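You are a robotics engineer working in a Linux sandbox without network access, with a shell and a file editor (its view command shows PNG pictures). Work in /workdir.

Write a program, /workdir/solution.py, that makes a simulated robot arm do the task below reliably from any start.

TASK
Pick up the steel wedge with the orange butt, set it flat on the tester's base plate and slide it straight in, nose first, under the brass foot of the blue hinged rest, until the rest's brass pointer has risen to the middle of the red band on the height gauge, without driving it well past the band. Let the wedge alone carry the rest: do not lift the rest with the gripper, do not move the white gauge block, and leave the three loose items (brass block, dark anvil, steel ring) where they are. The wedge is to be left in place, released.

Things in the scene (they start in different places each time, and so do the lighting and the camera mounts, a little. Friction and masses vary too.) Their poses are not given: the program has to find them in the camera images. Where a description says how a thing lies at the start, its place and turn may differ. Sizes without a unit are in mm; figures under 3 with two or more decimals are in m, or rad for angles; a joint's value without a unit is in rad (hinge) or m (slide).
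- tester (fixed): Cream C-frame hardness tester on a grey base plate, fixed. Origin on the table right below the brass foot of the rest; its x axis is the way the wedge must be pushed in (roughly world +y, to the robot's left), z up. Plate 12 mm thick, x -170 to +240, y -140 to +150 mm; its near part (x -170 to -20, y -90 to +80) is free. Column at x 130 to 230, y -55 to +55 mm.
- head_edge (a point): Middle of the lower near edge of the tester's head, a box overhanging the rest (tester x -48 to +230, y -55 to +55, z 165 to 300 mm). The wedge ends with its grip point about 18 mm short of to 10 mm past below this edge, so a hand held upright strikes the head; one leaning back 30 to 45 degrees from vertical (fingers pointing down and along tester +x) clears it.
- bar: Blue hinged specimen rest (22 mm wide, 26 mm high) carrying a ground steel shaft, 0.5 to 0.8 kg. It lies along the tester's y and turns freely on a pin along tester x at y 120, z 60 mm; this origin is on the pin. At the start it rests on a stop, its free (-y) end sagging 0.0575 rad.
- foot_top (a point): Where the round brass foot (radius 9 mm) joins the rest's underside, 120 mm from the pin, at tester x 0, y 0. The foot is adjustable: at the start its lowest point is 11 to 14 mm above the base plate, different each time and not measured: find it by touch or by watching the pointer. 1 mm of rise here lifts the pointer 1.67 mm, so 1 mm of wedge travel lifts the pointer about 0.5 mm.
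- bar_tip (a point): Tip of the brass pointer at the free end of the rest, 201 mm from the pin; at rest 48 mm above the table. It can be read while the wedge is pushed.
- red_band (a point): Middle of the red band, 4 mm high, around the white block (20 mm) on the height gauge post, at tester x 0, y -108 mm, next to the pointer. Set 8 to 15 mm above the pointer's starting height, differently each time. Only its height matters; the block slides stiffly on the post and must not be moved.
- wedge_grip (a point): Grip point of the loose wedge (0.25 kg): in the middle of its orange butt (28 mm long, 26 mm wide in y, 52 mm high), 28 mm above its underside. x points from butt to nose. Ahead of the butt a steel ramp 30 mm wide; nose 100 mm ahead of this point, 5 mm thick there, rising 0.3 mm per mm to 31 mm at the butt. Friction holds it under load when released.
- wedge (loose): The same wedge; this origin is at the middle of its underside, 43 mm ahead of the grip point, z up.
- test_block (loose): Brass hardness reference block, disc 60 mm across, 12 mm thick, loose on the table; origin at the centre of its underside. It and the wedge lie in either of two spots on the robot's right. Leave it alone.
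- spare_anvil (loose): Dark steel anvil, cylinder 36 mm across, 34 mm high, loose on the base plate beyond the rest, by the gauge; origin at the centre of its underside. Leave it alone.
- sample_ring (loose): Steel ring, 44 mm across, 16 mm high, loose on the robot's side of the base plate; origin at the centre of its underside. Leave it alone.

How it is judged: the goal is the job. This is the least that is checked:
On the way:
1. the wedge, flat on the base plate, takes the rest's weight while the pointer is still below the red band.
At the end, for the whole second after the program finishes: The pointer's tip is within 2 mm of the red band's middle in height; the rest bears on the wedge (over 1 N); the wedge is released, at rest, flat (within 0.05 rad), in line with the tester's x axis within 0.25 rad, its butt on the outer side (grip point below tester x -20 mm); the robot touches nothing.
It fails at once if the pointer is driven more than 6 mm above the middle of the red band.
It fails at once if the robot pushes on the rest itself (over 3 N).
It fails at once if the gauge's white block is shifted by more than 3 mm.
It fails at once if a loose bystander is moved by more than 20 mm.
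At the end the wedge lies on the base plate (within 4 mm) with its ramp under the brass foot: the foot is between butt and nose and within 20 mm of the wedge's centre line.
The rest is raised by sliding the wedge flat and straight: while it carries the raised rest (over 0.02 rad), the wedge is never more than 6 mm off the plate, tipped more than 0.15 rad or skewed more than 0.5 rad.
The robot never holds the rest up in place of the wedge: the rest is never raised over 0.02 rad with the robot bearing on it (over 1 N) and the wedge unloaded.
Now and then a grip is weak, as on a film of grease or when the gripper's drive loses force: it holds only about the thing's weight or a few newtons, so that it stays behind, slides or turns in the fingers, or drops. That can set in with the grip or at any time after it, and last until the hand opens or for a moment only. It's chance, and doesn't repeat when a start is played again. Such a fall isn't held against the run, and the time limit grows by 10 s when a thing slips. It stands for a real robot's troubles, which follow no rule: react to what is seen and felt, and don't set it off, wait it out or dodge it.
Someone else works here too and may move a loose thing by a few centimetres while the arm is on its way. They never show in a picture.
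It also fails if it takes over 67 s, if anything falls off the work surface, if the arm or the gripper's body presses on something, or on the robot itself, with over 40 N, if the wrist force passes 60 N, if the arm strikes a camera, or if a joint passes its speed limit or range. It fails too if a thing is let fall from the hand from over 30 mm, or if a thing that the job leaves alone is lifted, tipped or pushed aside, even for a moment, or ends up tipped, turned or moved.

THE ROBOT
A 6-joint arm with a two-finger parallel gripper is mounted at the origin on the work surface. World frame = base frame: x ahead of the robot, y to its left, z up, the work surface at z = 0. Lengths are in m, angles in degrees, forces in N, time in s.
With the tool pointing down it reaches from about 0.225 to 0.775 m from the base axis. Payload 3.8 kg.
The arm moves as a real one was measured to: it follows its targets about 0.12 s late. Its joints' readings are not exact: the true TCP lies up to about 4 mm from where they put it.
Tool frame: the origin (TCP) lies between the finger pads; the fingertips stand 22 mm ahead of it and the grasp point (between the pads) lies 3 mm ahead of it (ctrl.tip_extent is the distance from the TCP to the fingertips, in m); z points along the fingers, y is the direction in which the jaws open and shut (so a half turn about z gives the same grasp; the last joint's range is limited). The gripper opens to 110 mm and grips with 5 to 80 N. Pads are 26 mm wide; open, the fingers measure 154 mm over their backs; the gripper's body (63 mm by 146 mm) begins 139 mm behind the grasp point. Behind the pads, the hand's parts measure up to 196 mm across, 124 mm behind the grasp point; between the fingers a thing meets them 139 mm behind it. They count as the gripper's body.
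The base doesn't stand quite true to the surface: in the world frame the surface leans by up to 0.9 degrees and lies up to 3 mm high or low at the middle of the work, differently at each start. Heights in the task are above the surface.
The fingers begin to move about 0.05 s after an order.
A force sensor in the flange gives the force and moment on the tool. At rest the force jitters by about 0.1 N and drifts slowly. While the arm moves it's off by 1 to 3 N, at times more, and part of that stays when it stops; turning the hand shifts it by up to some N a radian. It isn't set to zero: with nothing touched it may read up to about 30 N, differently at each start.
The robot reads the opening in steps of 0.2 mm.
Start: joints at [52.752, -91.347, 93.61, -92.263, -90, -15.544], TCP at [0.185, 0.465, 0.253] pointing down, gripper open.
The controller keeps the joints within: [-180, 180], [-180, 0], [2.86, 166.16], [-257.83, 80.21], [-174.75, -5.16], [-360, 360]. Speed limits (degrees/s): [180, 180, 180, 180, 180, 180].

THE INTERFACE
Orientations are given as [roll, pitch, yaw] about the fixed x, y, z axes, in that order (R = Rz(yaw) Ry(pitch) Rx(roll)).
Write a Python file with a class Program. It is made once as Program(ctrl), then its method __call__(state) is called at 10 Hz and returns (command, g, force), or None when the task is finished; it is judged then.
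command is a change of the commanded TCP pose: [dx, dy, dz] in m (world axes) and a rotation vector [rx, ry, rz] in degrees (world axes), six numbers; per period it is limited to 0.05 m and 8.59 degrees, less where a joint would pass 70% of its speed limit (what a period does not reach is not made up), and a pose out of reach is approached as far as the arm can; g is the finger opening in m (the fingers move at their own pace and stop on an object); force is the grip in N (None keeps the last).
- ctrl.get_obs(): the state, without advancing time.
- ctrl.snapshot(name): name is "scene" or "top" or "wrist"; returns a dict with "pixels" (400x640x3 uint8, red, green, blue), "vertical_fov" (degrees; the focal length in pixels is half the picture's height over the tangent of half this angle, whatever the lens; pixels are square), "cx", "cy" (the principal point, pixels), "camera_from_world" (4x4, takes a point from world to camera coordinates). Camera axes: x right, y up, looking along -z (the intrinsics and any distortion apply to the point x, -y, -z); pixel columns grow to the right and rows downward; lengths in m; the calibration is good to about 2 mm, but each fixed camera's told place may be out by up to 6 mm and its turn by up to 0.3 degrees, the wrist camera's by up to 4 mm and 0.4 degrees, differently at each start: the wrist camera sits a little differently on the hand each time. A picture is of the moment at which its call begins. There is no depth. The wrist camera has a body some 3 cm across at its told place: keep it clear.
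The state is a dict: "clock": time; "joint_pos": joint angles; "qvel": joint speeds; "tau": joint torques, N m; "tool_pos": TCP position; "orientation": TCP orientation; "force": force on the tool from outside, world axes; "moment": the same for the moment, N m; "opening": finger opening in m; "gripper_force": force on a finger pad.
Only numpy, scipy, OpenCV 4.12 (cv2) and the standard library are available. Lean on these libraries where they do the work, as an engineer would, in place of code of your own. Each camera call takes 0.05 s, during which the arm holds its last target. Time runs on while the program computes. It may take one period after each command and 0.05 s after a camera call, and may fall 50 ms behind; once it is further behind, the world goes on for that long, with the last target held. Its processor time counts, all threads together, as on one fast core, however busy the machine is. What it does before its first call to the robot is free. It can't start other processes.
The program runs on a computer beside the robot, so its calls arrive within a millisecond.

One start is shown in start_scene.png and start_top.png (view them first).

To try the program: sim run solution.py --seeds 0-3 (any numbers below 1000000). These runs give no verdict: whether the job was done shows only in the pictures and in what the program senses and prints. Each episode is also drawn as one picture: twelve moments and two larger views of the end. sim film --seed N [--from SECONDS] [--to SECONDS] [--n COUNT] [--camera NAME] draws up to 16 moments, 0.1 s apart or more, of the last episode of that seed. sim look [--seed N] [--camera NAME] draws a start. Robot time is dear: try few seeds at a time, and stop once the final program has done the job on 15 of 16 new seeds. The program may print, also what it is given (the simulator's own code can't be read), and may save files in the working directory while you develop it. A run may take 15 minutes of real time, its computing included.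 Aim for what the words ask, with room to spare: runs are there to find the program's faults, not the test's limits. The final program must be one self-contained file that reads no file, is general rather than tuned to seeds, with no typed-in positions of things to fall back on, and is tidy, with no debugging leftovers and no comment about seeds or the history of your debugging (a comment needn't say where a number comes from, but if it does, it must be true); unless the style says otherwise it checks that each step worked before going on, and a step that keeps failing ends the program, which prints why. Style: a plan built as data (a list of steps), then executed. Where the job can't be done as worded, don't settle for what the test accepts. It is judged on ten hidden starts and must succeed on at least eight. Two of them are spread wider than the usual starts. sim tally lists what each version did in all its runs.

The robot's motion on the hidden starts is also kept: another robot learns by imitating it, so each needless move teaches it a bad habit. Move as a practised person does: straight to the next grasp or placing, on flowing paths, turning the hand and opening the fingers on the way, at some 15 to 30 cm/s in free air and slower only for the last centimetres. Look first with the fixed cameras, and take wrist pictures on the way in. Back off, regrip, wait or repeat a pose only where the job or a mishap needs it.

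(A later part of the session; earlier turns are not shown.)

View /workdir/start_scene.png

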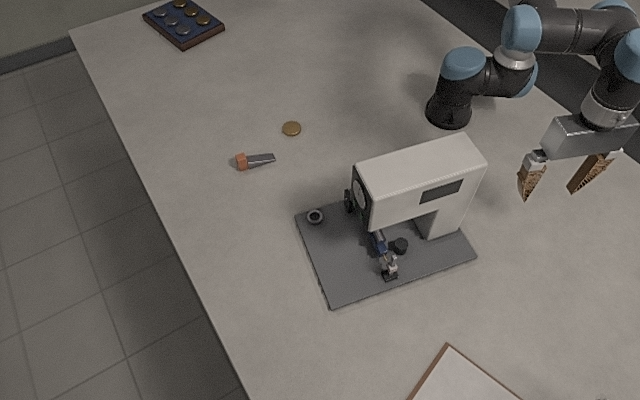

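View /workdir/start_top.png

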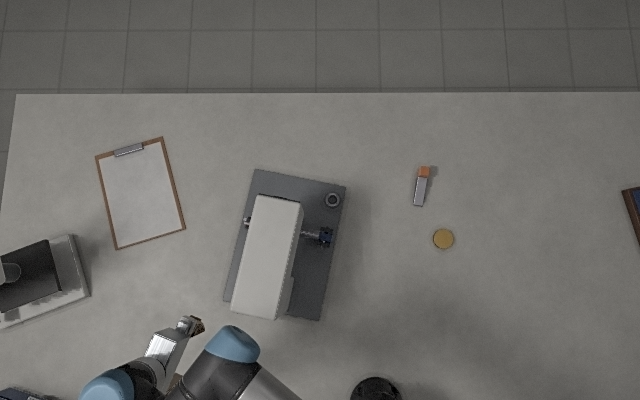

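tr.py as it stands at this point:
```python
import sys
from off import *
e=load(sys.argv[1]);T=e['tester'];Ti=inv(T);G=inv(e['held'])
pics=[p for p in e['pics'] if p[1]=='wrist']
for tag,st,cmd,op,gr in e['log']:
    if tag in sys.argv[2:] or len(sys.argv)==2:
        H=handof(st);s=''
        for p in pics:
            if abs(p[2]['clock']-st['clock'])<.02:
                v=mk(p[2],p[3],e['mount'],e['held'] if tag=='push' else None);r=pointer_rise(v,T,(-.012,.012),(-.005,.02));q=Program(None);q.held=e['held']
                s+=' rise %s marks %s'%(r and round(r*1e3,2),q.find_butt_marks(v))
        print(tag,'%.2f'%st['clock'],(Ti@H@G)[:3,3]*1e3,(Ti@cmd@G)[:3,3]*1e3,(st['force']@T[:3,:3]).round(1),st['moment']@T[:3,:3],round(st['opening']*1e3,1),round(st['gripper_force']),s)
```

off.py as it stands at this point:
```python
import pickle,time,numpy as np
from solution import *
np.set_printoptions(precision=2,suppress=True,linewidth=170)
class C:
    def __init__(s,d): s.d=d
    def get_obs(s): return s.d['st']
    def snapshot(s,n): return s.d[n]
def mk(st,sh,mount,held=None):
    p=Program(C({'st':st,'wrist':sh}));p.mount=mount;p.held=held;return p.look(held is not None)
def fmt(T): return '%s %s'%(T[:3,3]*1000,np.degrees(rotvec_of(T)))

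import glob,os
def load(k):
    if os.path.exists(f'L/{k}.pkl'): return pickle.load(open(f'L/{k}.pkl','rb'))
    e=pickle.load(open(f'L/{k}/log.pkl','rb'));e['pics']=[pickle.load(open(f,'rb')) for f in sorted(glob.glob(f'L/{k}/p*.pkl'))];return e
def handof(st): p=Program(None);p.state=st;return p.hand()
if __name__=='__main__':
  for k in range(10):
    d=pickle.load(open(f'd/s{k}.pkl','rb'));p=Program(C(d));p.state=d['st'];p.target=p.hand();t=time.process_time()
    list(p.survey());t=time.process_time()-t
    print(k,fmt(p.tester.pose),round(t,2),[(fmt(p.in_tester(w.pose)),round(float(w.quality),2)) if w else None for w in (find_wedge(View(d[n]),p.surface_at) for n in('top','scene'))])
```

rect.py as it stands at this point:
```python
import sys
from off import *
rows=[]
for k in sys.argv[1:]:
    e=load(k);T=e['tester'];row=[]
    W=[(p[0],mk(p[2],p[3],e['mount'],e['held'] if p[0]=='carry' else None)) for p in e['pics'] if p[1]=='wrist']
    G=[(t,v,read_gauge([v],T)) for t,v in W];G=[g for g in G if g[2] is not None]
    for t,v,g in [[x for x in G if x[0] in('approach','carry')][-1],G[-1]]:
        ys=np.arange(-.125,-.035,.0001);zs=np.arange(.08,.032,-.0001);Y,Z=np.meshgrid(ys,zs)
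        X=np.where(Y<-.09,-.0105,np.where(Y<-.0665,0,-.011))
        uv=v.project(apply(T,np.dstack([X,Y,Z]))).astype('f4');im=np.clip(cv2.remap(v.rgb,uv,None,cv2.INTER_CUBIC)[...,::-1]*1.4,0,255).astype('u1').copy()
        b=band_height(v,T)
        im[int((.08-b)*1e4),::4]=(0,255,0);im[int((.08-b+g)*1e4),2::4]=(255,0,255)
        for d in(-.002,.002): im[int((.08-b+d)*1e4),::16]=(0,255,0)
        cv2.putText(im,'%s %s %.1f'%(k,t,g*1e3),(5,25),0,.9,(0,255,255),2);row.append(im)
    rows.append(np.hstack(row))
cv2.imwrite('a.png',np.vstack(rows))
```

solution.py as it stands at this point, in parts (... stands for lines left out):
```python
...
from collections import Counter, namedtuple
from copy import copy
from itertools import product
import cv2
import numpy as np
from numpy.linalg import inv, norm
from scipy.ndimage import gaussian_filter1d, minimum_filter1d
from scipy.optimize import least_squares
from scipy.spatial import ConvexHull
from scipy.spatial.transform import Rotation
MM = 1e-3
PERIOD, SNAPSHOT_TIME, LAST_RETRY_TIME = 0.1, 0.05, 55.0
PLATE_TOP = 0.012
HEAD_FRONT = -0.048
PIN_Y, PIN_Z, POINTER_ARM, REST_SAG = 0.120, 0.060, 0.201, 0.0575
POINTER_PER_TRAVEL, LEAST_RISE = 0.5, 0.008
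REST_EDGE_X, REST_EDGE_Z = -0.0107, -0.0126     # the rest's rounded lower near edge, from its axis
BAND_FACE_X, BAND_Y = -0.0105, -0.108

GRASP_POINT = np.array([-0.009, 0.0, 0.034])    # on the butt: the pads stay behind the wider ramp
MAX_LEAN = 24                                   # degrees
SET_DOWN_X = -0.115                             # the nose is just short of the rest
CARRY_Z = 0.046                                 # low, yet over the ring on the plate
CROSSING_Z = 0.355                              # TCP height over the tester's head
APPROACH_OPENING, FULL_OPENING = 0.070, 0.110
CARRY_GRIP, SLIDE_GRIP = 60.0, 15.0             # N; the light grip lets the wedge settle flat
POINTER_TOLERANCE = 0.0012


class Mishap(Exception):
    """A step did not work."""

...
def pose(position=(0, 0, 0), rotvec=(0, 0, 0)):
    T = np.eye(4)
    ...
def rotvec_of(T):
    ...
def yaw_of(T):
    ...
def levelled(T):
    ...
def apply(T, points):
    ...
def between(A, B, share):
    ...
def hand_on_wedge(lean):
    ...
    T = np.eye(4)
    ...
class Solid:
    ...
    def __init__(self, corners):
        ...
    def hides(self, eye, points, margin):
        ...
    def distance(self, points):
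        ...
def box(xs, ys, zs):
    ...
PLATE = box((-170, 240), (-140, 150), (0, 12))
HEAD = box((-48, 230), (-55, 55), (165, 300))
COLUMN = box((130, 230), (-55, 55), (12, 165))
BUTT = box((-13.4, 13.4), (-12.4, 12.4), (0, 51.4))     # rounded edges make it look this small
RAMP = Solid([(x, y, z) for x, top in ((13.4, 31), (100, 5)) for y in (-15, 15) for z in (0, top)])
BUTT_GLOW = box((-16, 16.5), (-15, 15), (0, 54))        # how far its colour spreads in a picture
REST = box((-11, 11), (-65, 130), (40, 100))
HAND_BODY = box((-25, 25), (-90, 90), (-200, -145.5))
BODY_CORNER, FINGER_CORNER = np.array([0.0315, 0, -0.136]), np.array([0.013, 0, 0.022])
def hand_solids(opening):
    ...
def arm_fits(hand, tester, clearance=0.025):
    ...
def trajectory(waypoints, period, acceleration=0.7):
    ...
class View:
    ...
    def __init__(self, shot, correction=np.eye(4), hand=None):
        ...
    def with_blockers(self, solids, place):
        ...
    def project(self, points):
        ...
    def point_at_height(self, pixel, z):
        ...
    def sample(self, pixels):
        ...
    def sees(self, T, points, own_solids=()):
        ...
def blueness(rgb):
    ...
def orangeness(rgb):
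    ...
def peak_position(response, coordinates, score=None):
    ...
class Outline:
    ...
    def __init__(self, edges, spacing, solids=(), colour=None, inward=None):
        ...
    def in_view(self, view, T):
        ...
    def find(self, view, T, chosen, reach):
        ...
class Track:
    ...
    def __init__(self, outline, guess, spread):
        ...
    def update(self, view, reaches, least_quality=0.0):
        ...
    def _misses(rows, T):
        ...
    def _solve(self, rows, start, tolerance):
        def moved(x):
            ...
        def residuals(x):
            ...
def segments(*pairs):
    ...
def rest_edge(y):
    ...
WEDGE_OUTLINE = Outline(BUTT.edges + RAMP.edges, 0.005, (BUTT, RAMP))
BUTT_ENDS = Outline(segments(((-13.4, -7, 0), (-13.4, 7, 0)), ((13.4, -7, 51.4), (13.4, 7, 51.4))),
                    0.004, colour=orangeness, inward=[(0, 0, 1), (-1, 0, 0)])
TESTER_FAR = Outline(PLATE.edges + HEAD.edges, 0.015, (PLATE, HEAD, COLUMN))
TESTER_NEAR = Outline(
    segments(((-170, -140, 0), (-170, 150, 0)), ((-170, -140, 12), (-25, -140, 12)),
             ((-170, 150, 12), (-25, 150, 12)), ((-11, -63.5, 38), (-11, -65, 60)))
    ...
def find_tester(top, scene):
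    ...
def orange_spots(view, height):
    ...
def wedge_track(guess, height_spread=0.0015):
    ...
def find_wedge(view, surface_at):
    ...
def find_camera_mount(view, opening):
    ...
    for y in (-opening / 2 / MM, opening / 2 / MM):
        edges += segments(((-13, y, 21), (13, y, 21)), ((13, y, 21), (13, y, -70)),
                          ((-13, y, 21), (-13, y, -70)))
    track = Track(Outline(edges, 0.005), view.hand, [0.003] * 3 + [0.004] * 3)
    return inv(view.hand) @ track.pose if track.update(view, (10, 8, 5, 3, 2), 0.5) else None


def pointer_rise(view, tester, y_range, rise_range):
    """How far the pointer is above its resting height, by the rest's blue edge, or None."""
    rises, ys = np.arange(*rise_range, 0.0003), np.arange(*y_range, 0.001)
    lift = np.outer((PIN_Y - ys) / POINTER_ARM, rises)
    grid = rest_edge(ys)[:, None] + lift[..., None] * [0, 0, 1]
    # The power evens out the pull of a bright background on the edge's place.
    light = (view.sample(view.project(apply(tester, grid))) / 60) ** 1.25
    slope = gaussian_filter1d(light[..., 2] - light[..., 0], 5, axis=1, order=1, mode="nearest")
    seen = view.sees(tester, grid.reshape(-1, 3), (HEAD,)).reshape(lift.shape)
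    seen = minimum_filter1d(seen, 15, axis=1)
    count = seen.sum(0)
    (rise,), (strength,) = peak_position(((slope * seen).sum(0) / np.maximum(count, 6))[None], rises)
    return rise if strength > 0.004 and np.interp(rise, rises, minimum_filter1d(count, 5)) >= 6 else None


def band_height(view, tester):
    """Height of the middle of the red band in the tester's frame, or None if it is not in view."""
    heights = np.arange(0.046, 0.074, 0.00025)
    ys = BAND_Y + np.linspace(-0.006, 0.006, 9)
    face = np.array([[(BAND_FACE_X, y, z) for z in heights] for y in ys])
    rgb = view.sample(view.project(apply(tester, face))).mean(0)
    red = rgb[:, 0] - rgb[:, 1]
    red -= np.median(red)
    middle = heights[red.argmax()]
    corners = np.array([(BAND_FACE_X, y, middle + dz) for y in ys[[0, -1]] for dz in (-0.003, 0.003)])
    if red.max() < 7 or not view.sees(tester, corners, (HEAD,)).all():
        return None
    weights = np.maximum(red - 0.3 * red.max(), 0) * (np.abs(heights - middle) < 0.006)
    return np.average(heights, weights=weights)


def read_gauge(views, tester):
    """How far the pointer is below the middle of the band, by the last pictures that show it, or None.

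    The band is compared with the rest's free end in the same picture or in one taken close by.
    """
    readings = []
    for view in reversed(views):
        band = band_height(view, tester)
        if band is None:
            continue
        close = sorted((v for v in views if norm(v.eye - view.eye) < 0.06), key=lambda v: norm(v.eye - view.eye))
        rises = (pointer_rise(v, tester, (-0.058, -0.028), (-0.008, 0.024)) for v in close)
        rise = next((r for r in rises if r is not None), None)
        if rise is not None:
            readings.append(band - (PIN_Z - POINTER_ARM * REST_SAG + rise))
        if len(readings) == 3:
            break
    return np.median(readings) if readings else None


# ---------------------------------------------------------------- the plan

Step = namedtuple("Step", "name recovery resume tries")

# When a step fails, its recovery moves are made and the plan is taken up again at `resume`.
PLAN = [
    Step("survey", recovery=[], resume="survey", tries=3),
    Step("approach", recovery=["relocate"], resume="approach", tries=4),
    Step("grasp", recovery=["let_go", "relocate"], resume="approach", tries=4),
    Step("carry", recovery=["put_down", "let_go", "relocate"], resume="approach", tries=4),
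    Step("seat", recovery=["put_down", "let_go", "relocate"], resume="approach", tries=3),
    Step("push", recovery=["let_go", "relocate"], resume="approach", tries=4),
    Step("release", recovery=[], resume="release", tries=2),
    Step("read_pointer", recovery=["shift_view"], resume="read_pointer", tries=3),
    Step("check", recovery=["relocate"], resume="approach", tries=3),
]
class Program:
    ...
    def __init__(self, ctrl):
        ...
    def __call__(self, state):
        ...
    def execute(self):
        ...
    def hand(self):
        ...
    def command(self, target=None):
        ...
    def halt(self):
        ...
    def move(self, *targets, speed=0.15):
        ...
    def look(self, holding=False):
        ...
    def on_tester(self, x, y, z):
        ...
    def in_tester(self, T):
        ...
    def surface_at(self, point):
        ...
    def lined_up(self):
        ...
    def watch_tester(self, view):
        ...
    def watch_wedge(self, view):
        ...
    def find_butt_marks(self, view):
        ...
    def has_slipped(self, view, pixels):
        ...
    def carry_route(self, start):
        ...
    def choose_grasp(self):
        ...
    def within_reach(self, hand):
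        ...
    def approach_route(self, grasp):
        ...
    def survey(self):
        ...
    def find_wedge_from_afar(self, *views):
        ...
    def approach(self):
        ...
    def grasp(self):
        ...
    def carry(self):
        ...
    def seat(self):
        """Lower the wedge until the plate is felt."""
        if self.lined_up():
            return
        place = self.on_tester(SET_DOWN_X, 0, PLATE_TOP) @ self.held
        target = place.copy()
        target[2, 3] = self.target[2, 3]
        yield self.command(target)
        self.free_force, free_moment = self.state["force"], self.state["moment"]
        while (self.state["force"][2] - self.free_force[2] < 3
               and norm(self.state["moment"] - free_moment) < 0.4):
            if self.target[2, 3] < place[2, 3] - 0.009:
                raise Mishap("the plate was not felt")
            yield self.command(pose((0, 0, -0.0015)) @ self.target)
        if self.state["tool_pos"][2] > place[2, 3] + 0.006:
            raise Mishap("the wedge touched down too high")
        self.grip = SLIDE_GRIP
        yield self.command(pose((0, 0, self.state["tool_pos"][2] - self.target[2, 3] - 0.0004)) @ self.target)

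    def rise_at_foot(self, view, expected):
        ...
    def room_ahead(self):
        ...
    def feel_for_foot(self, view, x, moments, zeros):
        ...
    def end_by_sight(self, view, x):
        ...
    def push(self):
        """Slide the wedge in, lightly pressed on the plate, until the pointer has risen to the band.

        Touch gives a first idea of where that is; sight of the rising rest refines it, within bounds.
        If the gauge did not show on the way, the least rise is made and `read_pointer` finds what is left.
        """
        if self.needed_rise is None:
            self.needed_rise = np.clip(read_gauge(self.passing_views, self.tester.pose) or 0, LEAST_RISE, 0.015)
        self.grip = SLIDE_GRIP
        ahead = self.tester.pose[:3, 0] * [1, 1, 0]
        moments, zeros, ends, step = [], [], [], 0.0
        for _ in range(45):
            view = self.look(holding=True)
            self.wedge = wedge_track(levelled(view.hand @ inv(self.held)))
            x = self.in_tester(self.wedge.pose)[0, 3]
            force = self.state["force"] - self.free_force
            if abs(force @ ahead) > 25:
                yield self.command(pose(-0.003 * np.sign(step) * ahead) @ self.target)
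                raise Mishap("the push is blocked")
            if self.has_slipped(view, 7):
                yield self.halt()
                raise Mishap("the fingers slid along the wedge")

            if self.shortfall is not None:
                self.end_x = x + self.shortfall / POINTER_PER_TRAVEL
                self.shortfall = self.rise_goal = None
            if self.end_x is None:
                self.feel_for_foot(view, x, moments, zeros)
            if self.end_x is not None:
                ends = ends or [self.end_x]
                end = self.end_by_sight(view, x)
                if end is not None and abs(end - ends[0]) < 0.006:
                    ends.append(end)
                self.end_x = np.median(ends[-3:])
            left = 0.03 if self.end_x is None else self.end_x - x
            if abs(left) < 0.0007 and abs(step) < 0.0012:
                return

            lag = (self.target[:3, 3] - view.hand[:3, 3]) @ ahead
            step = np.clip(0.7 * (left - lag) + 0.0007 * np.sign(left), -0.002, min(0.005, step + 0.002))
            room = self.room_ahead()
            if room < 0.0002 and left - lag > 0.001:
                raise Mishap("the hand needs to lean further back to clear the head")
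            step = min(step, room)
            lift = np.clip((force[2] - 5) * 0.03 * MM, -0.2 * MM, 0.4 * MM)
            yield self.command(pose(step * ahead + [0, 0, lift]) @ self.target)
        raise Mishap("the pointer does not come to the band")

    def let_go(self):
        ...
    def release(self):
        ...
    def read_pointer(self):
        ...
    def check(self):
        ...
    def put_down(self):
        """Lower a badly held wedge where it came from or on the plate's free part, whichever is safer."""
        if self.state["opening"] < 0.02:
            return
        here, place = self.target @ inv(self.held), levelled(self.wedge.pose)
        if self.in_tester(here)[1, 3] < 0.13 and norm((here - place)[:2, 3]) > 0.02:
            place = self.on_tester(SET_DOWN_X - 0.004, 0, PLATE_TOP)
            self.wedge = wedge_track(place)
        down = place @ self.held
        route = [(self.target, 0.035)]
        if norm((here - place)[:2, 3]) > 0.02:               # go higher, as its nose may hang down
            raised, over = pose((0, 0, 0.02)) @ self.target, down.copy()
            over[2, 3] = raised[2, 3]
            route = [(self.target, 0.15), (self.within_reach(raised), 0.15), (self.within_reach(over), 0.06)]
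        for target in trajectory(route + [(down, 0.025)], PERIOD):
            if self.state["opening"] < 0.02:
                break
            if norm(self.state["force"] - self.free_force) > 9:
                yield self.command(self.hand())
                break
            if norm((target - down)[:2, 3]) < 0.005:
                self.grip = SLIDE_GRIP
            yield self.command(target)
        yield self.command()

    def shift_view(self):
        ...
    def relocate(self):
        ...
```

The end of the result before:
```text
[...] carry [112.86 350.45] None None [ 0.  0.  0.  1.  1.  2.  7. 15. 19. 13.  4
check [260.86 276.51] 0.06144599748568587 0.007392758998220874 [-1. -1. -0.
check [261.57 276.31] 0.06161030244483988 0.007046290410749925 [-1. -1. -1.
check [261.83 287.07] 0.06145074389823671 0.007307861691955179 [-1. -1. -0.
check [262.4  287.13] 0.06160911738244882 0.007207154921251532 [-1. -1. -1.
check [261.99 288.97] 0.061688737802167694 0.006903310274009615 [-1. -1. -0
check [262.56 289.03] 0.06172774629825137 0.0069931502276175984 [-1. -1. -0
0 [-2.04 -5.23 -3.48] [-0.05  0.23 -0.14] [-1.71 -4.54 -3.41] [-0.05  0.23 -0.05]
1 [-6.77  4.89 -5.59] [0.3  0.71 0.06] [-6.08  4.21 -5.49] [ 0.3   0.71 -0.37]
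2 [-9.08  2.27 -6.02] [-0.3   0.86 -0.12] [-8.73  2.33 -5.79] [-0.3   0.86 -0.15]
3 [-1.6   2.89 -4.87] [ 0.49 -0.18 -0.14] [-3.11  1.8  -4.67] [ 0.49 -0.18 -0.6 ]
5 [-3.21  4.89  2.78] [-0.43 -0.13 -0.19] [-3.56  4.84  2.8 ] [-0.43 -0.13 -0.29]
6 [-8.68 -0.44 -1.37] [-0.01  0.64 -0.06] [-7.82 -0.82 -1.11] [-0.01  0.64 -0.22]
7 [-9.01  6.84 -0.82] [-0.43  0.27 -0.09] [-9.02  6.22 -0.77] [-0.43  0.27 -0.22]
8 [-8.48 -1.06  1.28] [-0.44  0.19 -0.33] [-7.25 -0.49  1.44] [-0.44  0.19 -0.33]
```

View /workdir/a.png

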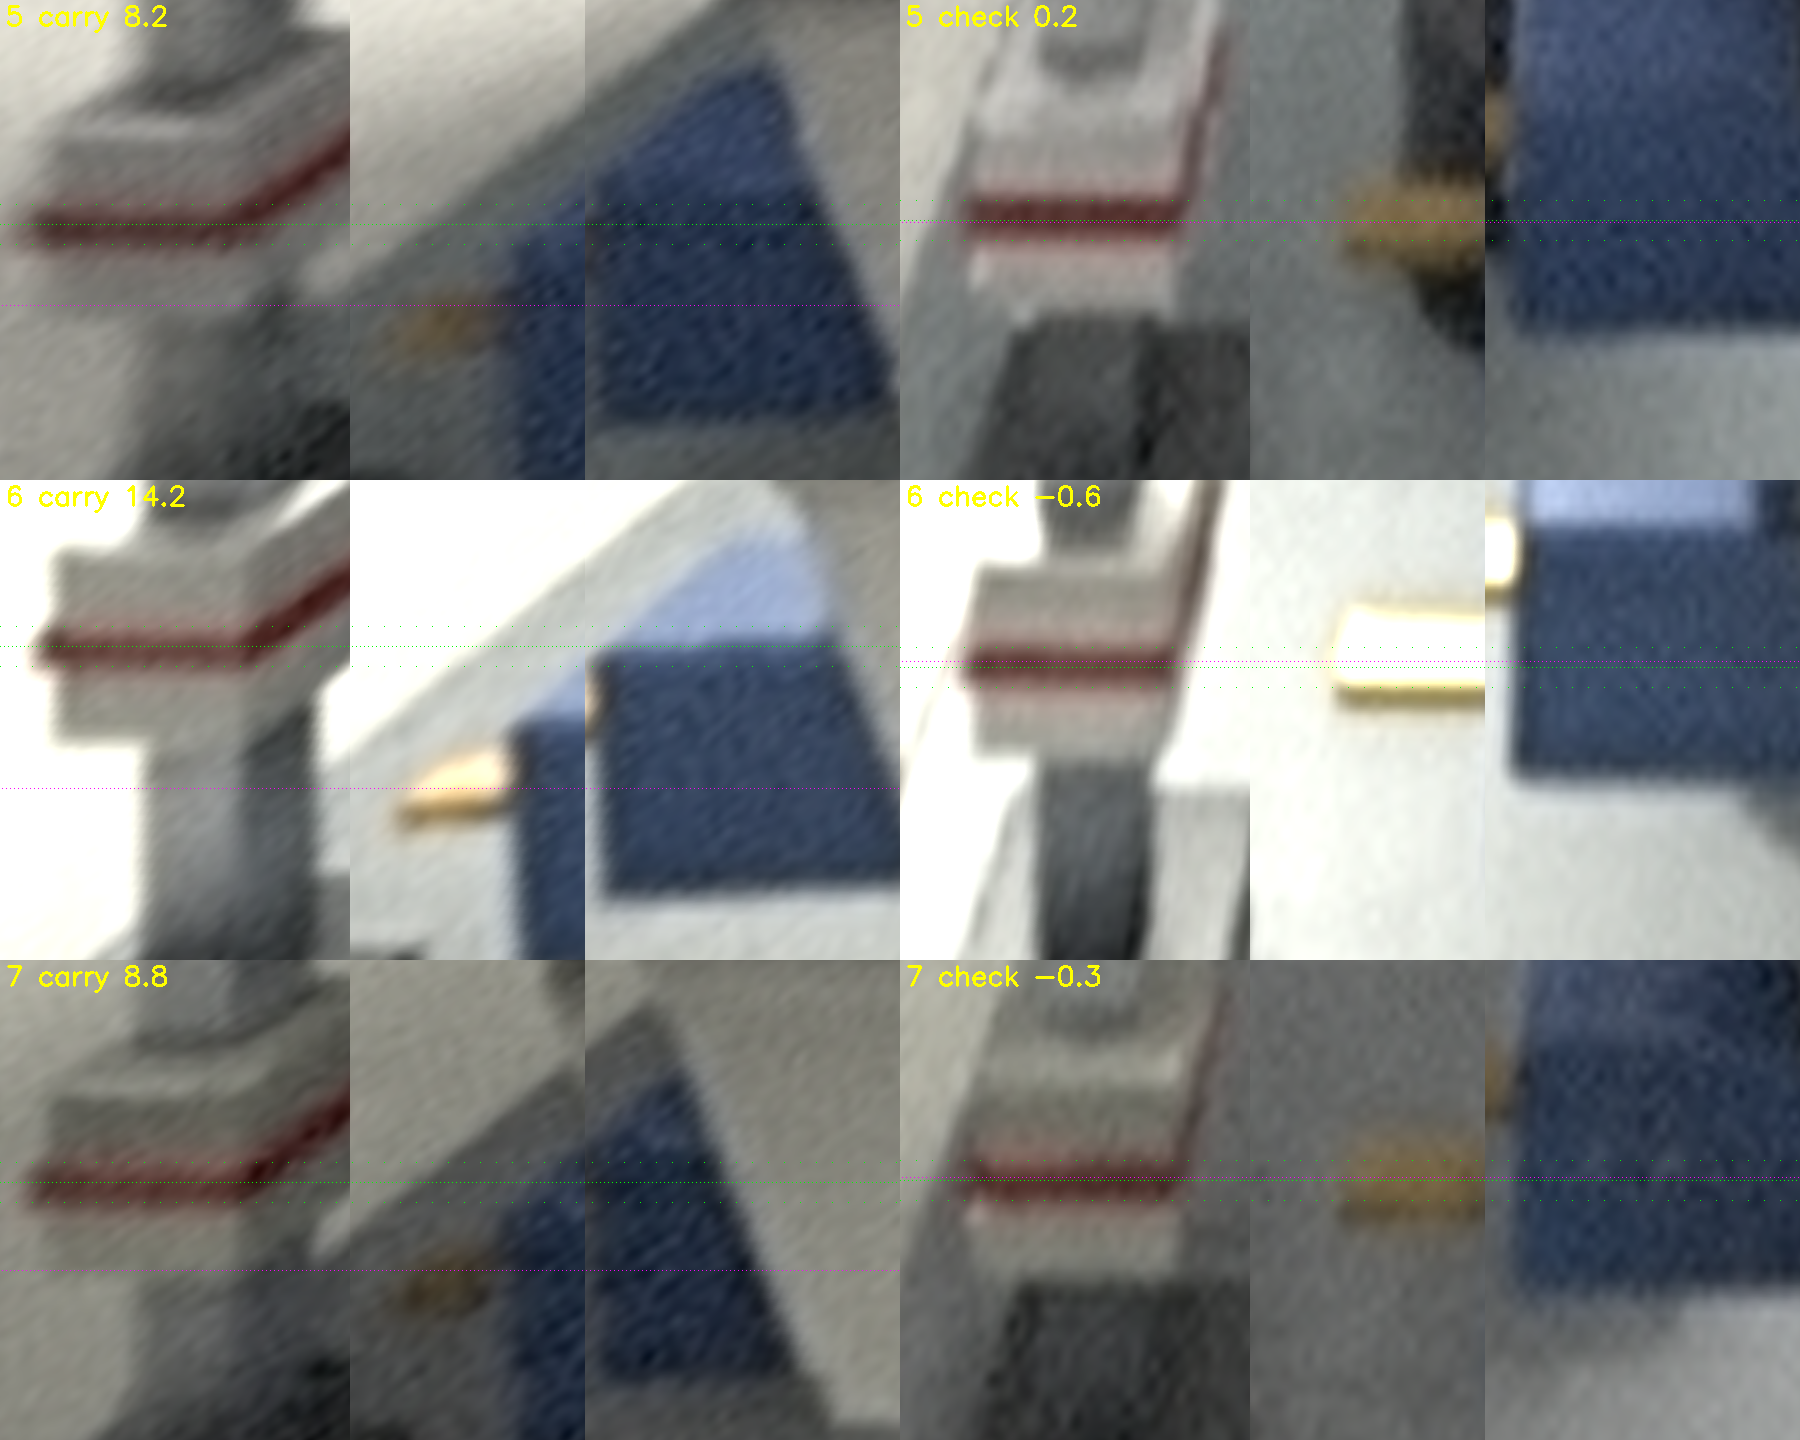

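```bash
cd /workdir; cat > mkinj.sh <<'E'
# usage: mkinj.sh name kind y
cat solution.py devtail.py > inj_$1.py; cat >> inj_$1.py <<EOF
    fired=0
    def inject(s,r):
        kind,Y='$2',$3
        if kind=='bias':
            if s.needed_rise is not None and not s.fired: s.needed_rise+=Y;s.fired=1
            return r
        if s.fired==0 and s.tag=='carry' and s.in_tester(s.hand())[1,3]<Y: s.fired=1;print('inject',s.state['clock'])
        if s.fired in(1,2,3):
            if r[1]>.04: s.fired=9
            elif kind=='weak': return r[0],r[1],5.
            elif kind=='blip': s.fired+=2;return r[0],r[1],5.
            else: s.fired+=1;return r[0],.033,r[2]
        return r
EOF
E
bash mkinj.sh a weak .21; bash mkinj.sh b drop .28; bash mkinj.sh c bias .0025; bash mkinj.sh d weak .13; sim run inj_a.py --seeds 1; sim run inj_b.py --seeds 11; sim run inj_c.py --seeds 9; sim run inj_d.py --seeds 10
```

```text
seed 1: ran (22.53 s, 0.18 s of it while the program computed)
  peaks (forces smoothed over 0.04 s; joint_speed as a share of its limit): {'wrist_N': 7.65, 'joint_speed': 0.21}
  printed:
    log 9
    inject 8.1333
    8.4 s, carry: the wedge slipped in the fingers
    Done: the pointer is +0.2 mm from the middle of the band.
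    survey 0.0, approach 0.3, grasp 5.9, carry 6.3, put_down 8.4, relocate 13.3, approach 13.4, grasp 13.6, carry 14.1, seat 17.2, push 17.8, release 19.9, read_pointer 21.0, check 21.2
    tester [569.9 221.8   1.2] 174 corr [4.8 1.3 1.3] lean 22 need 8.4 read 8.4 goal 8.1 wedge [-63.1   0.1  13. ] marks [0.2 1. ]
seed 1 drawn, picture: /workdir/pics/film_22_1.png
1 run
seed 11: ran (17.86 s, 0.06 s of it while the program computed)
  peaks (forces smoothed over 0.04 s; joint_speed as a share of its limit): {'wrist_N': 16.38, 'joint_speed': 0.22}
  printed:
    log 10
    inject 7.2083
    7.5 s, carry: the wedge slipped in the fingers
    Done: the pointer is +0.6 mm from the middle of the band.
    survey 0.0, approach 0.2, grasp 5.6, carry 6.0, put_down 7.5, relocate 8.1, approach 8.2, grasp 9.9, carry 10.4, seat 12.5, push 13.1, release 15.2, read_pointer 16.4, check 16.5
    tester [565.2 176.2  -2.4] 162 corr [ 3.2 -5.  -2.3] lean 24 need 9.4 read 9.4 goal 10.3 wedge [-58.1   0.   11.8] marks [ 1.5 -1.1]
seed 11 drawn, picture: /workdir/pics/film_23_11.png
1 run
seed 9: ran (19.32 s, 0.07 s of it while the program computed)
  peaks (forces smoothed over 0.04 s; joint_speed as a share of its limit): {'wrist_N': 7.01, 'joint_speed': 0.4}; upsets: ['wedge was moved 22 mm at 3.6 s']
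  printed:
    log 11
    13.4 s, check: the pointer is +4.5 mm from the middle of the band
    Done: the pointer is -1.1 mm from the middle of the band.
    survey 0.0, approach 0.2, grasp 5.2, carry 5.7, seat 9.1, push 9.6, release 12.1, read_pointer 13.3, check 13.4, relocate 13.4, approach 13.6, grasp 15.3, carry 15.7, seat 15.7, push 15.7, release 16.7, read_pointer 17.8, check 18.0
    tester [621.8 213.8  -1.1] -179 corr [ 8.8  1.  -0.8] lean 24 need 15.6 read 13.1 goal None wedge [-60.1   0.4  14.2] marks [0.8 0.1]
seed 9 drawn, picture: /workdir/pics/film_24_9.png
1 run
seed 10: ran (16.77 s, 0.12 s of it while the program computed)
  peaks (forces smoothed over 0.04 s; joint_speed as a share of its limit): {'wrist_N': 6.8, 'joint_speed': 0.24}
  printed:
    log 12
    inject 7.625
    7.9 s, carry: the wedge slipped in the fingers
    Done: the pointer is +0.6 mm from the middle of the band.
    survey 0.0, approach 0.2, grasp 5.7, carry 6.1, put_down 7.9, relocate 10.5, approach 10.6, grasp 10.9, carry 11.4, seat 11.4, push 11.4, release 14.1, read_pointer 15.3, check 15.4
    tester [559.4 159.3   3. ] 165 corr [6.3 2.2 3.2] lean 24 need 14.2 read 14.2 goal 12.8 wedge [-46.7   0.1  12.2] marks [1. 1.]
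seed 10 drawn, picture: /workdir/pics/film_25_10.png
1 run
```

```bash
cd /workdir; python3 tr.py 11 seat push | cut -c1-175; sed -i "s/in('approach','carry')\]\[-1\],G\[-1\]/in('approach','carry')][-1] if k!='11' else [x for x in G if x[0]=='read_pointer'][0],G[-1]/" rect.py; python3 rect.py 11 10 12; python3 - <<'E'
from off import *
for k in (1,2,3,5,6,7,8,9,10,11,12):
    e=load(k);T=e['tester'];s=''
    for tag,n,st,sh in e['pics']:
        if n=='wrist' and tag in('approach','carry','check','read_pointer'):
            v=mk(st,sh,e['mount'],e['held'] if tag=='carry' else None);b=band_height(v,T);r=pointer_rise(v,T,(-.058,-.028),(-.008,.024))
            if b or r: s+=' %s(%s,%s)'%(tag[0:2],b and round(b*1e3-48.44,1),r and round(r*1e3,1))
    print(k,s)
E
```

View /workdir/a.png

```text
seat 9.12 [-123.      0.15   21.37] [-121.65    0.02   14.79] [ 8.3  6.  -9.8] [-0.14  0.77 -0.2 ] 23.8 60  rise 0.4 marks [ 7.89 -1.11]
seat 9.27 [-121.72   -0.12   15.16] [-121.65    0.01   13.29] [  8.1   5.8 -10.6] [-0.11  0.79 -0.19] 23.8 60 
seat 9.37 [-121.65   -0.04   14.41] [-121.65   -0.     11.79] [  7.6   5.4 -10.2] [-0.1   0.78 -0.19] 23.8 60 
seat 9.47 [-121.62    0.01   13.18] [-121.65    0.01   12.78] [7.9 4.8 2. ] [-0.22 -0.36 -0.24] 23.8 60 
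push 9.57 [-121.72   -0.06   13.02] [-119.65    0.01   12.92] [ 9.5  6.3 -0.8] [-0.02 -0.67 -0.18] 24.9 15  rise 0.51 marks [ 8.21 -1.2 ]
push 9.72 [-121.48   -0.12   13.12] [-115.65    0.01   12.92] [ 6.3  5.5 -5.3] [-0.17  0.78 -0.23] 24.9 15  rise 0.71 marks [ 8.12 -1.  ]
push 9.87 [-119.45   -0.01   13.14] [-110.65    0.01   12.91] [ 5.8  6.2 -5.4] [-0.07  0.8  -0.19] 24.9 15  rise 0.91 marks [ 8.08 -1.14]
push 10.02 [-115.5     0.02   13.15] [-105.65    0.01   12.86] [ 6.   5.5 -7. ] [-0.08  0.78 -0.18] 24.9 15  rise 1.01 marks [ 8.2  -1.09]
push 10.17 [-110.62    0.01   13.18] [-100.65    0.01   12.84] [ 6.6  5.5 -5.6] [-0.07  0.78 -0.18] 24.9 15  rise 0.95 marks [ 8.17 -1.13]
push 10.32 [-105.63    0.03   13.14] [-95.65   0.01  12.82] [ 5.9  5.6 -5.8] [-0.07  0.77 -0.19] 24.9 15  rise 1.06 marks [ 8.21 -1.04]
push 10.47 [-100.64   -0.03   13.13] [-90.65   0.01  12.79] [ 6.3  5.1 -6.3] [-0.07  0.77 -0.18] 24.9 15  rise 0.91 marks [ 8.35 -1.1 ]
push 10.62 [-95.68   0.    13.14] [-85.65   0.01  12.75] [ 5.9  5.5 -6.2] [-0.07  0.78 -0.18] 24.9 15  rise 0.9 marks [ 7.94 -1.08]
push 10.77 [-90.69   0.01  13.14] [-80.65   0.01  12.76] [ 6.   6.  -4.8] [-0.07  0.79 -0.18] 24.9 15  rise 1.03 marks [ 8.02 -1.06]
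push 10.92 [-86.26   0.06  13.17] [-75.65   0.01  12.71] [ 1.1  5.5 -7. ] [-0.14  2.33 -0.22] 24.9 15  rise 2.47 marks [ 7.99 -1.01]
push 11.07 [-81.26   0.08  13.14] [-70.65   0.    12.65] [ 1.7  5.4 -7.2] [-0.12  2.32 -0.23] 24.9 15  rise 4.81 marks [ 7.82 -1.06]
push 11.22 [-76.31   0.07  13.18] [-65.65   0.    12.61] [ 1.3  5.7 -6.4] [-0.11  2.33 -0.23] 24.9 15  rise 7.51 marks [ 7.95 -1.22]
push 11.37 [-71.37   0.1   13.19] [-60.65   0.    12.58] [ 0.9  5.9 -6. ] [-0.11  2.32 -0.21] 24.9 15  rise 10.05 marks [ 7.91 -1.17]
push 11.52 [-66.38   0.08  13.17] [-58.36   0.    12.57] [ 0.9  6.3 -5.8] [-0.1   2.32 -0.22] 24.9 15  rise 12.53 marks [ 7.95 -1.14]
push 11.67 [-61.78   0.07  13.11] [-57.68   0.    12.55] [ 2.2  5.7 -6.2] [-0.09  2.21 -0.22] 24.9 15  rise 14.27 marks [ 7.94 -1.2 ]
push 11.82 [-59.55   0.05  13.17] [-56.68   0.    12.55] [ 2.   5.5 -5.4] [-0.1   2.14 -0.21] 24.9 15  rise 15.38 marks [ 8.29 -1.19]
push 11.97 [-58.7    0.08  13.18] [-56.38   0.    12.57] [ 1.1  6.3 -5.2] [-0.09  2.3  -0.2 ] 24.9 15  rise 15.63 marks [ 8.17 -1.12]
push 15.72 [-51.09   0.61  14.39] [-52.92   0.44  14.33] [ 6.5  6.7 -7.5] [ 0.31  1.28 -0.04] 23.9 60  rise None marks [0.82 0.12]
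push 15.92 [-51.25   0.52  14.41] [-54.92   0.44  14.25] [ 9.1  6.2 -7.9] [ 0.09  0.44 -0.14] 25.1 15  rise None marks [1.06 0.05]
push 16.07 [-52.85   0.4   14.4 ] [-56.92   0.44  14.2 ] [10.2  6.1 -6.7] [ 0.04  0.24 -0.16] 25.1 15  rise 18.38 marks [0.92 0.12]
push 16.22 [-54.97   0.54  14.28] [-58.92   0.44  14.12] [ 9.6  6.6 -7.9] [ 0.27  0.64 -0.02] 24.9 15  rise 15.71 marks [ 2.14 -0.9 ]
push 16.37 [-56.92   0.55  14.17] [-60.41   0.43  14.05] [ 9.8  6.3 -7.4] [ 0.19  0.44 -0.05] 24.9 15  rise 15.96 marks [ 4.52 -3.02]
push 16.52 [-58.76   0.48  14.15] [-60.87   0.43  14.  ] [10.2  6.2 -6.8] [ 0.08  0.26 -0.12] 24.9 15  rise 14.91 marks [ 4.5  -2.96]
1  ap(None,-4.5) ap(6.5,-3.6) ap(7.1,-2.2) ap(None,-1.6) ap(None,-1.0) ap(None,-0.5) ca(None,0.0) ca(None,0.0) ca(None,-0.4) ca(8.9,-0.4) ca(8.6,-0.5) ca(9.0,None) ca(8.6,None) ch(7.8,7.3) ch(7.6,7.4)
2  ca(None,-0.4) ca(None,0.1) ca(None,-0.2) ca(9.2,-0.1) ca(9.3,0.5) ca(9.3,None) ca(9.5,None) ch(8.4,9.5) ch(8.8,9.3)
3  ap(None,-4.8) ap(None,-3.5) ca(None,1.8) ca(None,1.9) ca(10.0,1.9) ca(10.2,1.7) ca(10.2,None) ch(9.3,10.0) ch(9.4,10.0)
5  ca(None,-2.6) ca(None,-1.8) ca(None,-1.4) ca(None,-0.7) ca(8.7,-0.1) ca(9.1,1.0) ca(9.3,None) ca(9.9,None) ch(9.3,9.4) ch(9.5,9.3)
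6  ap(None,-5.4) ap(10.3,-4.4) ap(None,-3.0) ap(None,-1.5) ca(None,1.0) ca(None,0.9) ca(None,0.6) ca(14.9,0.7) ca(14.7,None) ch(13.2,13.2) ch(12.8,13.4)
7  ca(None,-1.5) ca(None,0.1) ca(None,0.1) ca(None,0.1) ca(8.9,0.1) ca(9.3,0.5) ca(9.2,None) ch(9.2,9.5) ch(9.5,9.8)
8  ca(None,-2.7) ca(None,-1.8) ca(None,-1.3) ca(13.0,0.4) ca(13.0,None) ch(13.0,7.4) ch(13.2,7.0) ap(13.0,7.3) ap(None,7.1) ap(None,6.7) ap(None,8.6) ap(None,7.8) ap(None,8.4) ap(None,9.2) ch(13.0,7.3) ch(13.2,7.2) ap(13.2,7.3) ap(None,7.3) ap(None,7.3) ap(None,8.1) ap(None,7.6) ap(None,8.0) ap(None,9.6) ch(13.2,6.9) ch(13.3,7.0)
9  ap(None,-5.3) ca(None,0.1) ca(None,0.4) ca(None,0.2) ca(8.6,0.7) ca(None,0.0) ca(None,0.6) ca(None,0.1) ca(8.6,0.4) ca(8.8,None) ca(8.8,None) re(7.8,7.9) re(7.8,8.1)
10  ca(None,-2.5) ca(None,-2.1) ap(None,-1.6) ap(None,-1.6) ap(None,-1.8) ap(None,-1.8) ap(None,-1.7) ap(None,-1.2) ca(None,0.2) ca(None,-1.2) ca(None,-1.6) ca(8.5,-1.0) ca(9.4,-0.0) ca(9.3,None) ca(9.4,None) re(9.4,9.7) re(9.2,10.0)
11  ca(None,-2.4) ca(None,-1.5) ca(None,-0.8) ca(13.0,0.1) ca(13.2,None) re(12.8,18.7) re(12.5,15.5) ap(12.7,15.7) ap(None,14.7) ap(None,18.2) ap(None,15.1) ap(None,15.8) ap(None,16.4) ap(None,16.7) re(13.3,12.2) re(13.3,12.1)
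12  ap(None,-4.8) ap(10.8,-3.5) ap(None,-2.6) ap(None,-1.4) ca(None,0.4) ca(None,0.3) ca(None,0.1) ca(14.1,-0.1) ca(14.1,None) ap(None,0.1) re(12.6,13.0) re(12.5,13.2)
```

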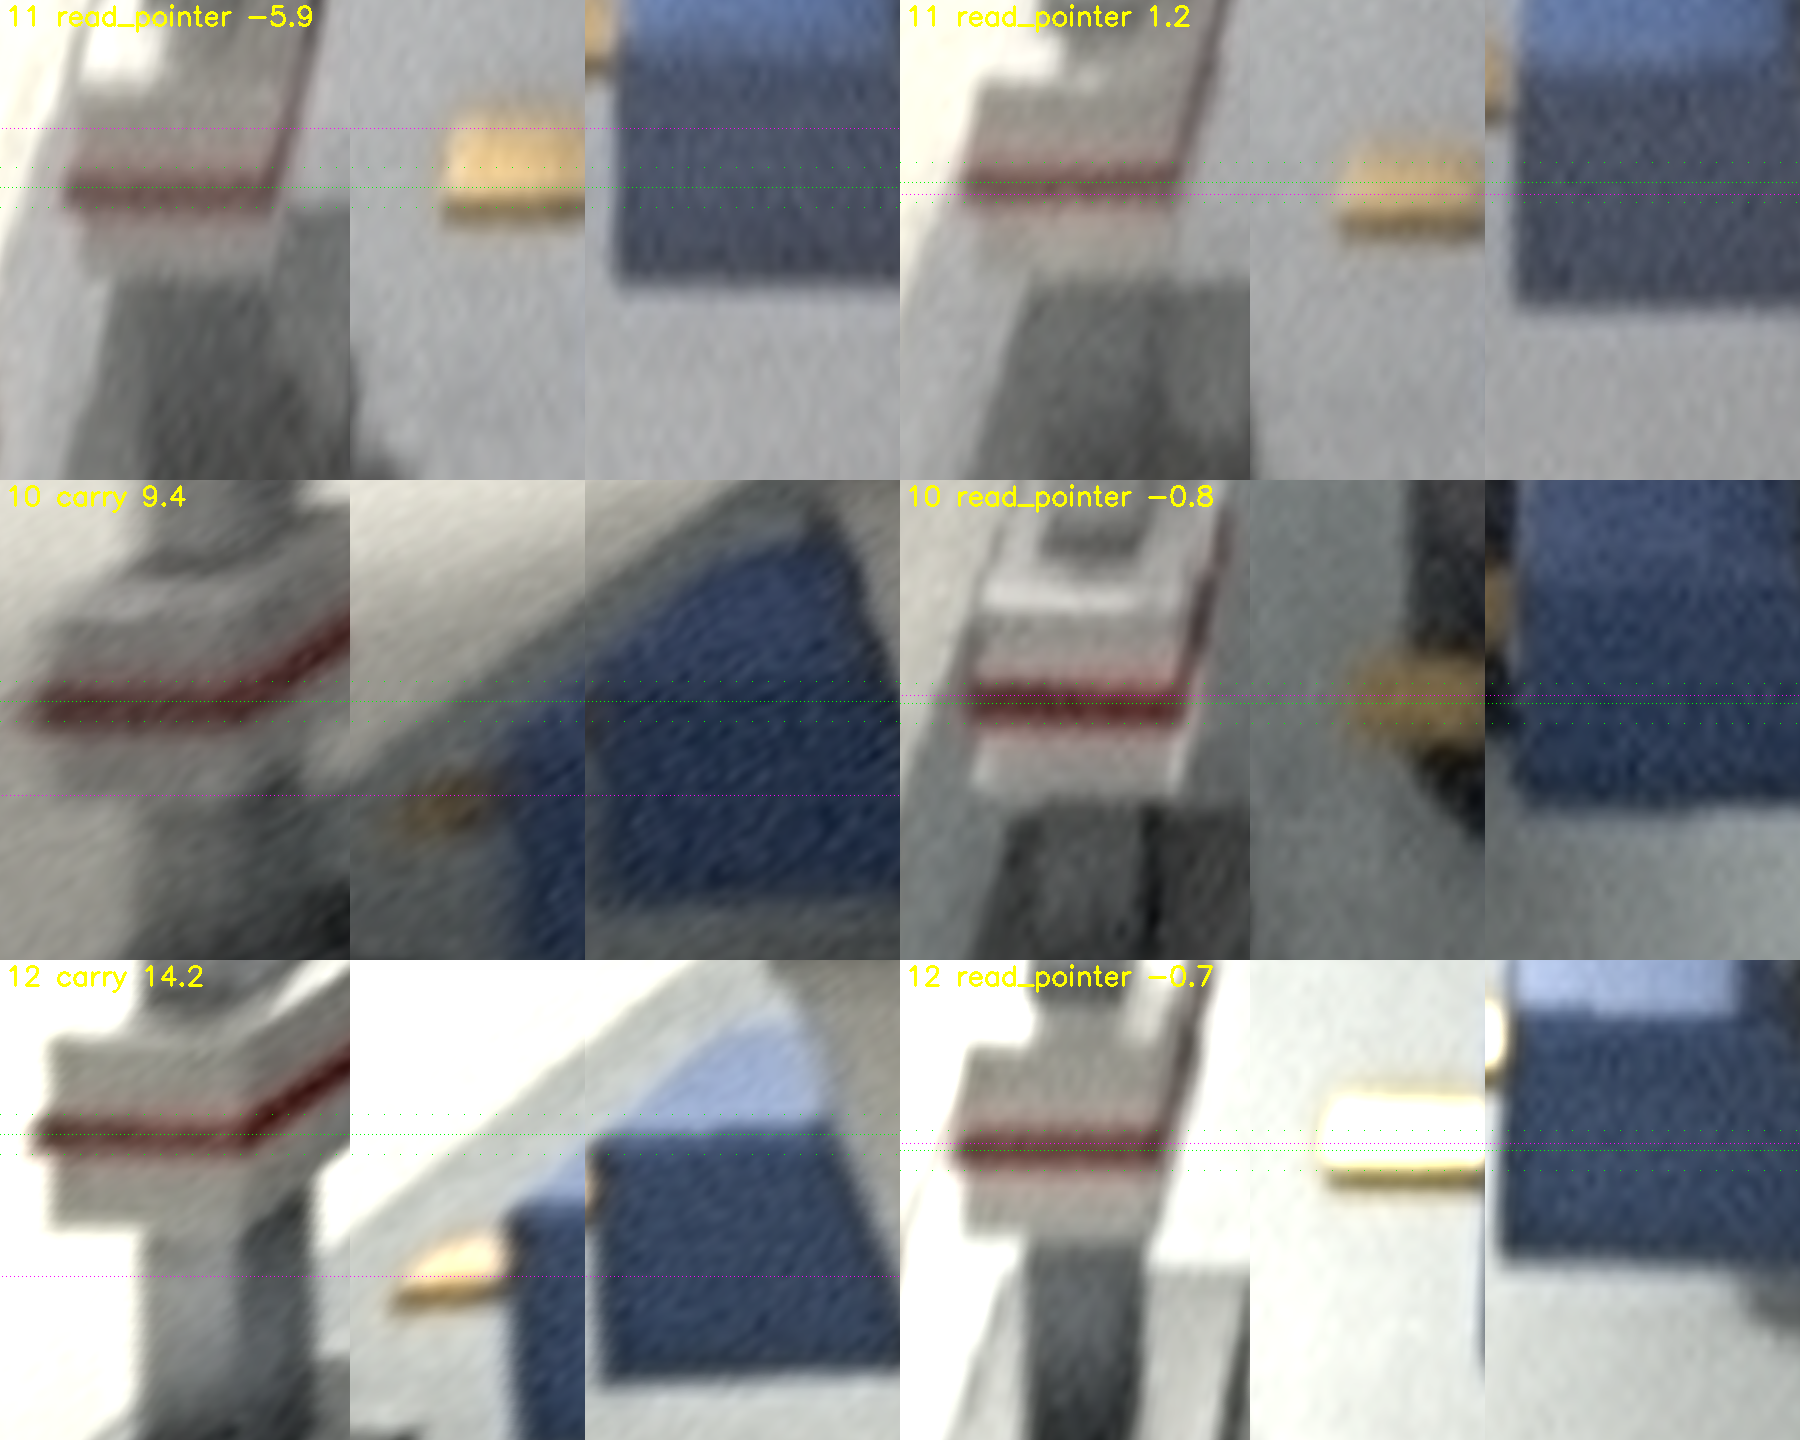

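```bash
cd /workdir; python3 - <<'E'
s=open('solution.py').read()
def rep(a,b):
    global s
    assert s.count(a)==1,(s.count(a),a);s=s.replace(a,b)
def cut(a,b,new):
    global s
    i=s.index(a);j=s.index(b,i);s=s[:i]+new+s[j:]
cut("def pointer_rise","def band_height",'''def pointer_rise(view, tester, y_range, rise_range, by_brightness=False):
    """How far the pointer is above its resting height, by the rest's lower edge, or None.

    The edge is where the blue begins. Against a bright background the drop in brightness
    next to that is sharper; `by_brightness` allows its use.
    """
    rises, ys = np.arange(*rise_range, 0.0003), np.arange(*y_range, 0.001)
    lift = np.outer((PIN_Y - ys) / POINTER_ARM, rises)
    grid = rest_edge(ys)[:, None] + lift[..., None] * [0, 0, 1]
    # The power evens out the pull of a bright background on the edge's place.
    light = (view.sample(view.project(apply(tester, grid))) / 60) ** 1.25
    seen = view.sees(tester, grid.reshape(-1, 3), (HEAD,)).reshape(lift.shape)
    seen = minimum_filter1d(seen, 15, axis=1)
    count = seen.sum(0)

    def steepest(channel, allowed):
        slope = gaussian_filter1d(channel, 5, axis=1, order=1, mode="nearest")
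        slope = (slope * seen).sum(0, keepdims=True) / np.maximum(count, 6)
        return np.ravel(peak_position(slope, rises, slope * allowed))

    rise, strength = steepest(light[..., 2] - light[..., 0], True)
    if strength < 0.004:
        return None
    if by_brightness:
        sharp_rise, drop = steepest(-light[..., 1], np.abs(rises - rise) < 0.005)
        rise = sharp_rise if drop > 0.03 else rise
    return rise if np.interp(rise, rises, minimum_filter1d(count, 5)) >= 6 else None


''')
cut("def read_gauge","# ---------------------------------------------------------------- the plan",'''def read_gauge(views, tester):
    """How far the pointer is below the middle of the band, or None if the pictures do not show it.

    The band is compared with the rest's free end in the same picture or, counting for less, in
    one taken close by. Pictures in which a millimetre of height looks larger count for more.
    """
    readings, weights = [], []
    for view in views:
        band = band_height(view, tester)
        if band is None:
            continue
        scale = norm(np.diff(view.project(apply(tester, [(0, BAND_Y, band), (0, BAND_Y, band + MM)])), axis=0))
        for apart, other in sorted(((norm(v.eye - view.eye), v) for v in views), key=lambda pair: pair[0])[:4]:
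            rise = pointer_rise(other, tester, (-0.058, -0.028), (-0.008, 0.024), by_brightness=True)
            if rise is not None and apart < 0.06:
                readings.append(band - (PIN_Z - POINTER_ARM * REST_SAG + rise))
                weights.append(scale ** 4 / (1 + (apart / 0.015) ** 2))
                break
    return np.average(readings, weights=weights) if readings else None


''')
rep("CARRY_GRIP, SLIDE_GRIP = 60.0, 15.0             # N; the light grip lets the wedge settle flat","CARRY_GRIP, SETTLE_GRIP, PUSH_GRIP = 60, 15, 35  # N; the light grip lets the wedge settle flat")
rep('''        self.grip = SLIDE_GRIP
        ahead =''','''        ahead =''')
rep('''            yield self.command(pose(step * ahead + [0, 0, lift]) @ self.target)
''','''            self.grip = SETTLE_GRIP if tick == 0 else PUSH_GRIP
            yield self.command(pose(step * ahead + [0, 0, lift]) @ self.target)
''')
rep("for _ in range(45):","for tick in range(45):")
s=s.replace("SLIDE_GRIP","SETTLE_GRIP")
cut("        route = [(self.target, 0.035)]","            if self.state[\"opening\"] < 0.02:\n                break",'''        route = [(self.target, 0.04)]
        if norm((here - place)[:2, 3]) > 0.02:               # go higher, as its nose may hang down
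            raised, over = pose((0, 0, 0.02)) @ self.target, down.copy()
            over[2, 3] = raised[2, 3]
            route = [(T, 0.15) for T in (self.target, self.within_reach(raised), self.within_reach(over))]
            route.append((pose((0, 0, 0.03)) @ down, 0.04))
        for target in trajectory(route + [(down, 0.025)], PERIOD):
''')
open('solution.py','w').write(s)
E
cat > t9.py <<'E'
from off import *
import sys
for k in sys.argv[1:]:
    e=load(k);T=e['tester'];s='';V=[]
    for tag,n,st,sh in e['pics']:
        if n=='wrist' and tag in('approach','carry','check','read_pointer'):
            v=mk(st,sh,e['mount'],e['held'] if tag=='carry' else None);b=band_height(v,T);r=[pointer_rise(v,T,(-.058,-.028),(-.008,.024),f) for f in(0,1)]
            if tag in('approach','carry') and 're(' not in s and 'ch(' not in s:V.append(v)
            if b and None not in r: s+=' %s(%.1f,%.1f)'%(tag[:2],*[(b-x)*1e3-48.44 for x in r])
    t=time.process_time();g=read_gauge(V,T);print(k,g and round(g*1e3,1),round(time.process_time()-t,3),s)
E
python3 t9.py 0 1 2 3 5 6 7 8 9 10 11 12
```

```text
0 7.6 0.065  ca(7.7,7.6) ch(1.3,0.6) ch(1.5,0.7)
1 8.9 0.112  ap(10.1,8.4) ap(9.3,8.4) ca(9.3,9.1) ca(9.0,8.7) ch(0.5,-0.4) ch(0.2,-0.5)
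2 8.6 0.088  ca(9.3,8.6) ca(8.8,8.6) ch(-1.1,-1.2) ch(-0.6,-1.0)
3 8.5 0.048  ca(8.1,8.1) ca(8.5,8.9) ch(-0.7,-0.7) ch(-0.6,-0.6)
5 8.5 0.073  ca(8.8,8.8) ca(8.2,8.2) ch(-0.1,-0.8) ch(0.2,-0.7)
6 14.2 0.038  ap(14.7,14.2) ca(14.2,14.2) ch(0.1,-0.4) ch(-0.6,-0.8)
7 8.8 0.064  ca(8.8,8.8) ca(8.8,8.8) ch(-0.3,-1.0) ch(-0.3,-0.8)
8 13.2 0.044  ca(12.6,13.2) ch(5.6,5.3) ch(6.1,5.3) ap(5.6,5.1) ch(5.7,4.7) ch(6.0,4.8) ap(6.0,5.0) ch(6.3,5.8) ch(6.3,5.9)
9 8.0 0.073  ca(7.9,8.0) ca(8.2,7.9) re(-0.2,-1.1) re(-0.3,-1.1)
10 9.4 0.072  ca(9.5,9.5) ca(9.4,9.4) re(-0.3,-1.3) re(-0.8,-1.5)
11 13.1 0.063  ca(12.9,13.1) re(-5.9,-2.9) re(-3.0,-3.5) ap(-3.1,-3.0) re(1.0,0.3) re(1.2,0.3)
12 13.8 0.043  ap(14.3,13.1) ca(14.2,13.9) re(-0.5,-0.8) re(-0.7,-0.9)
```

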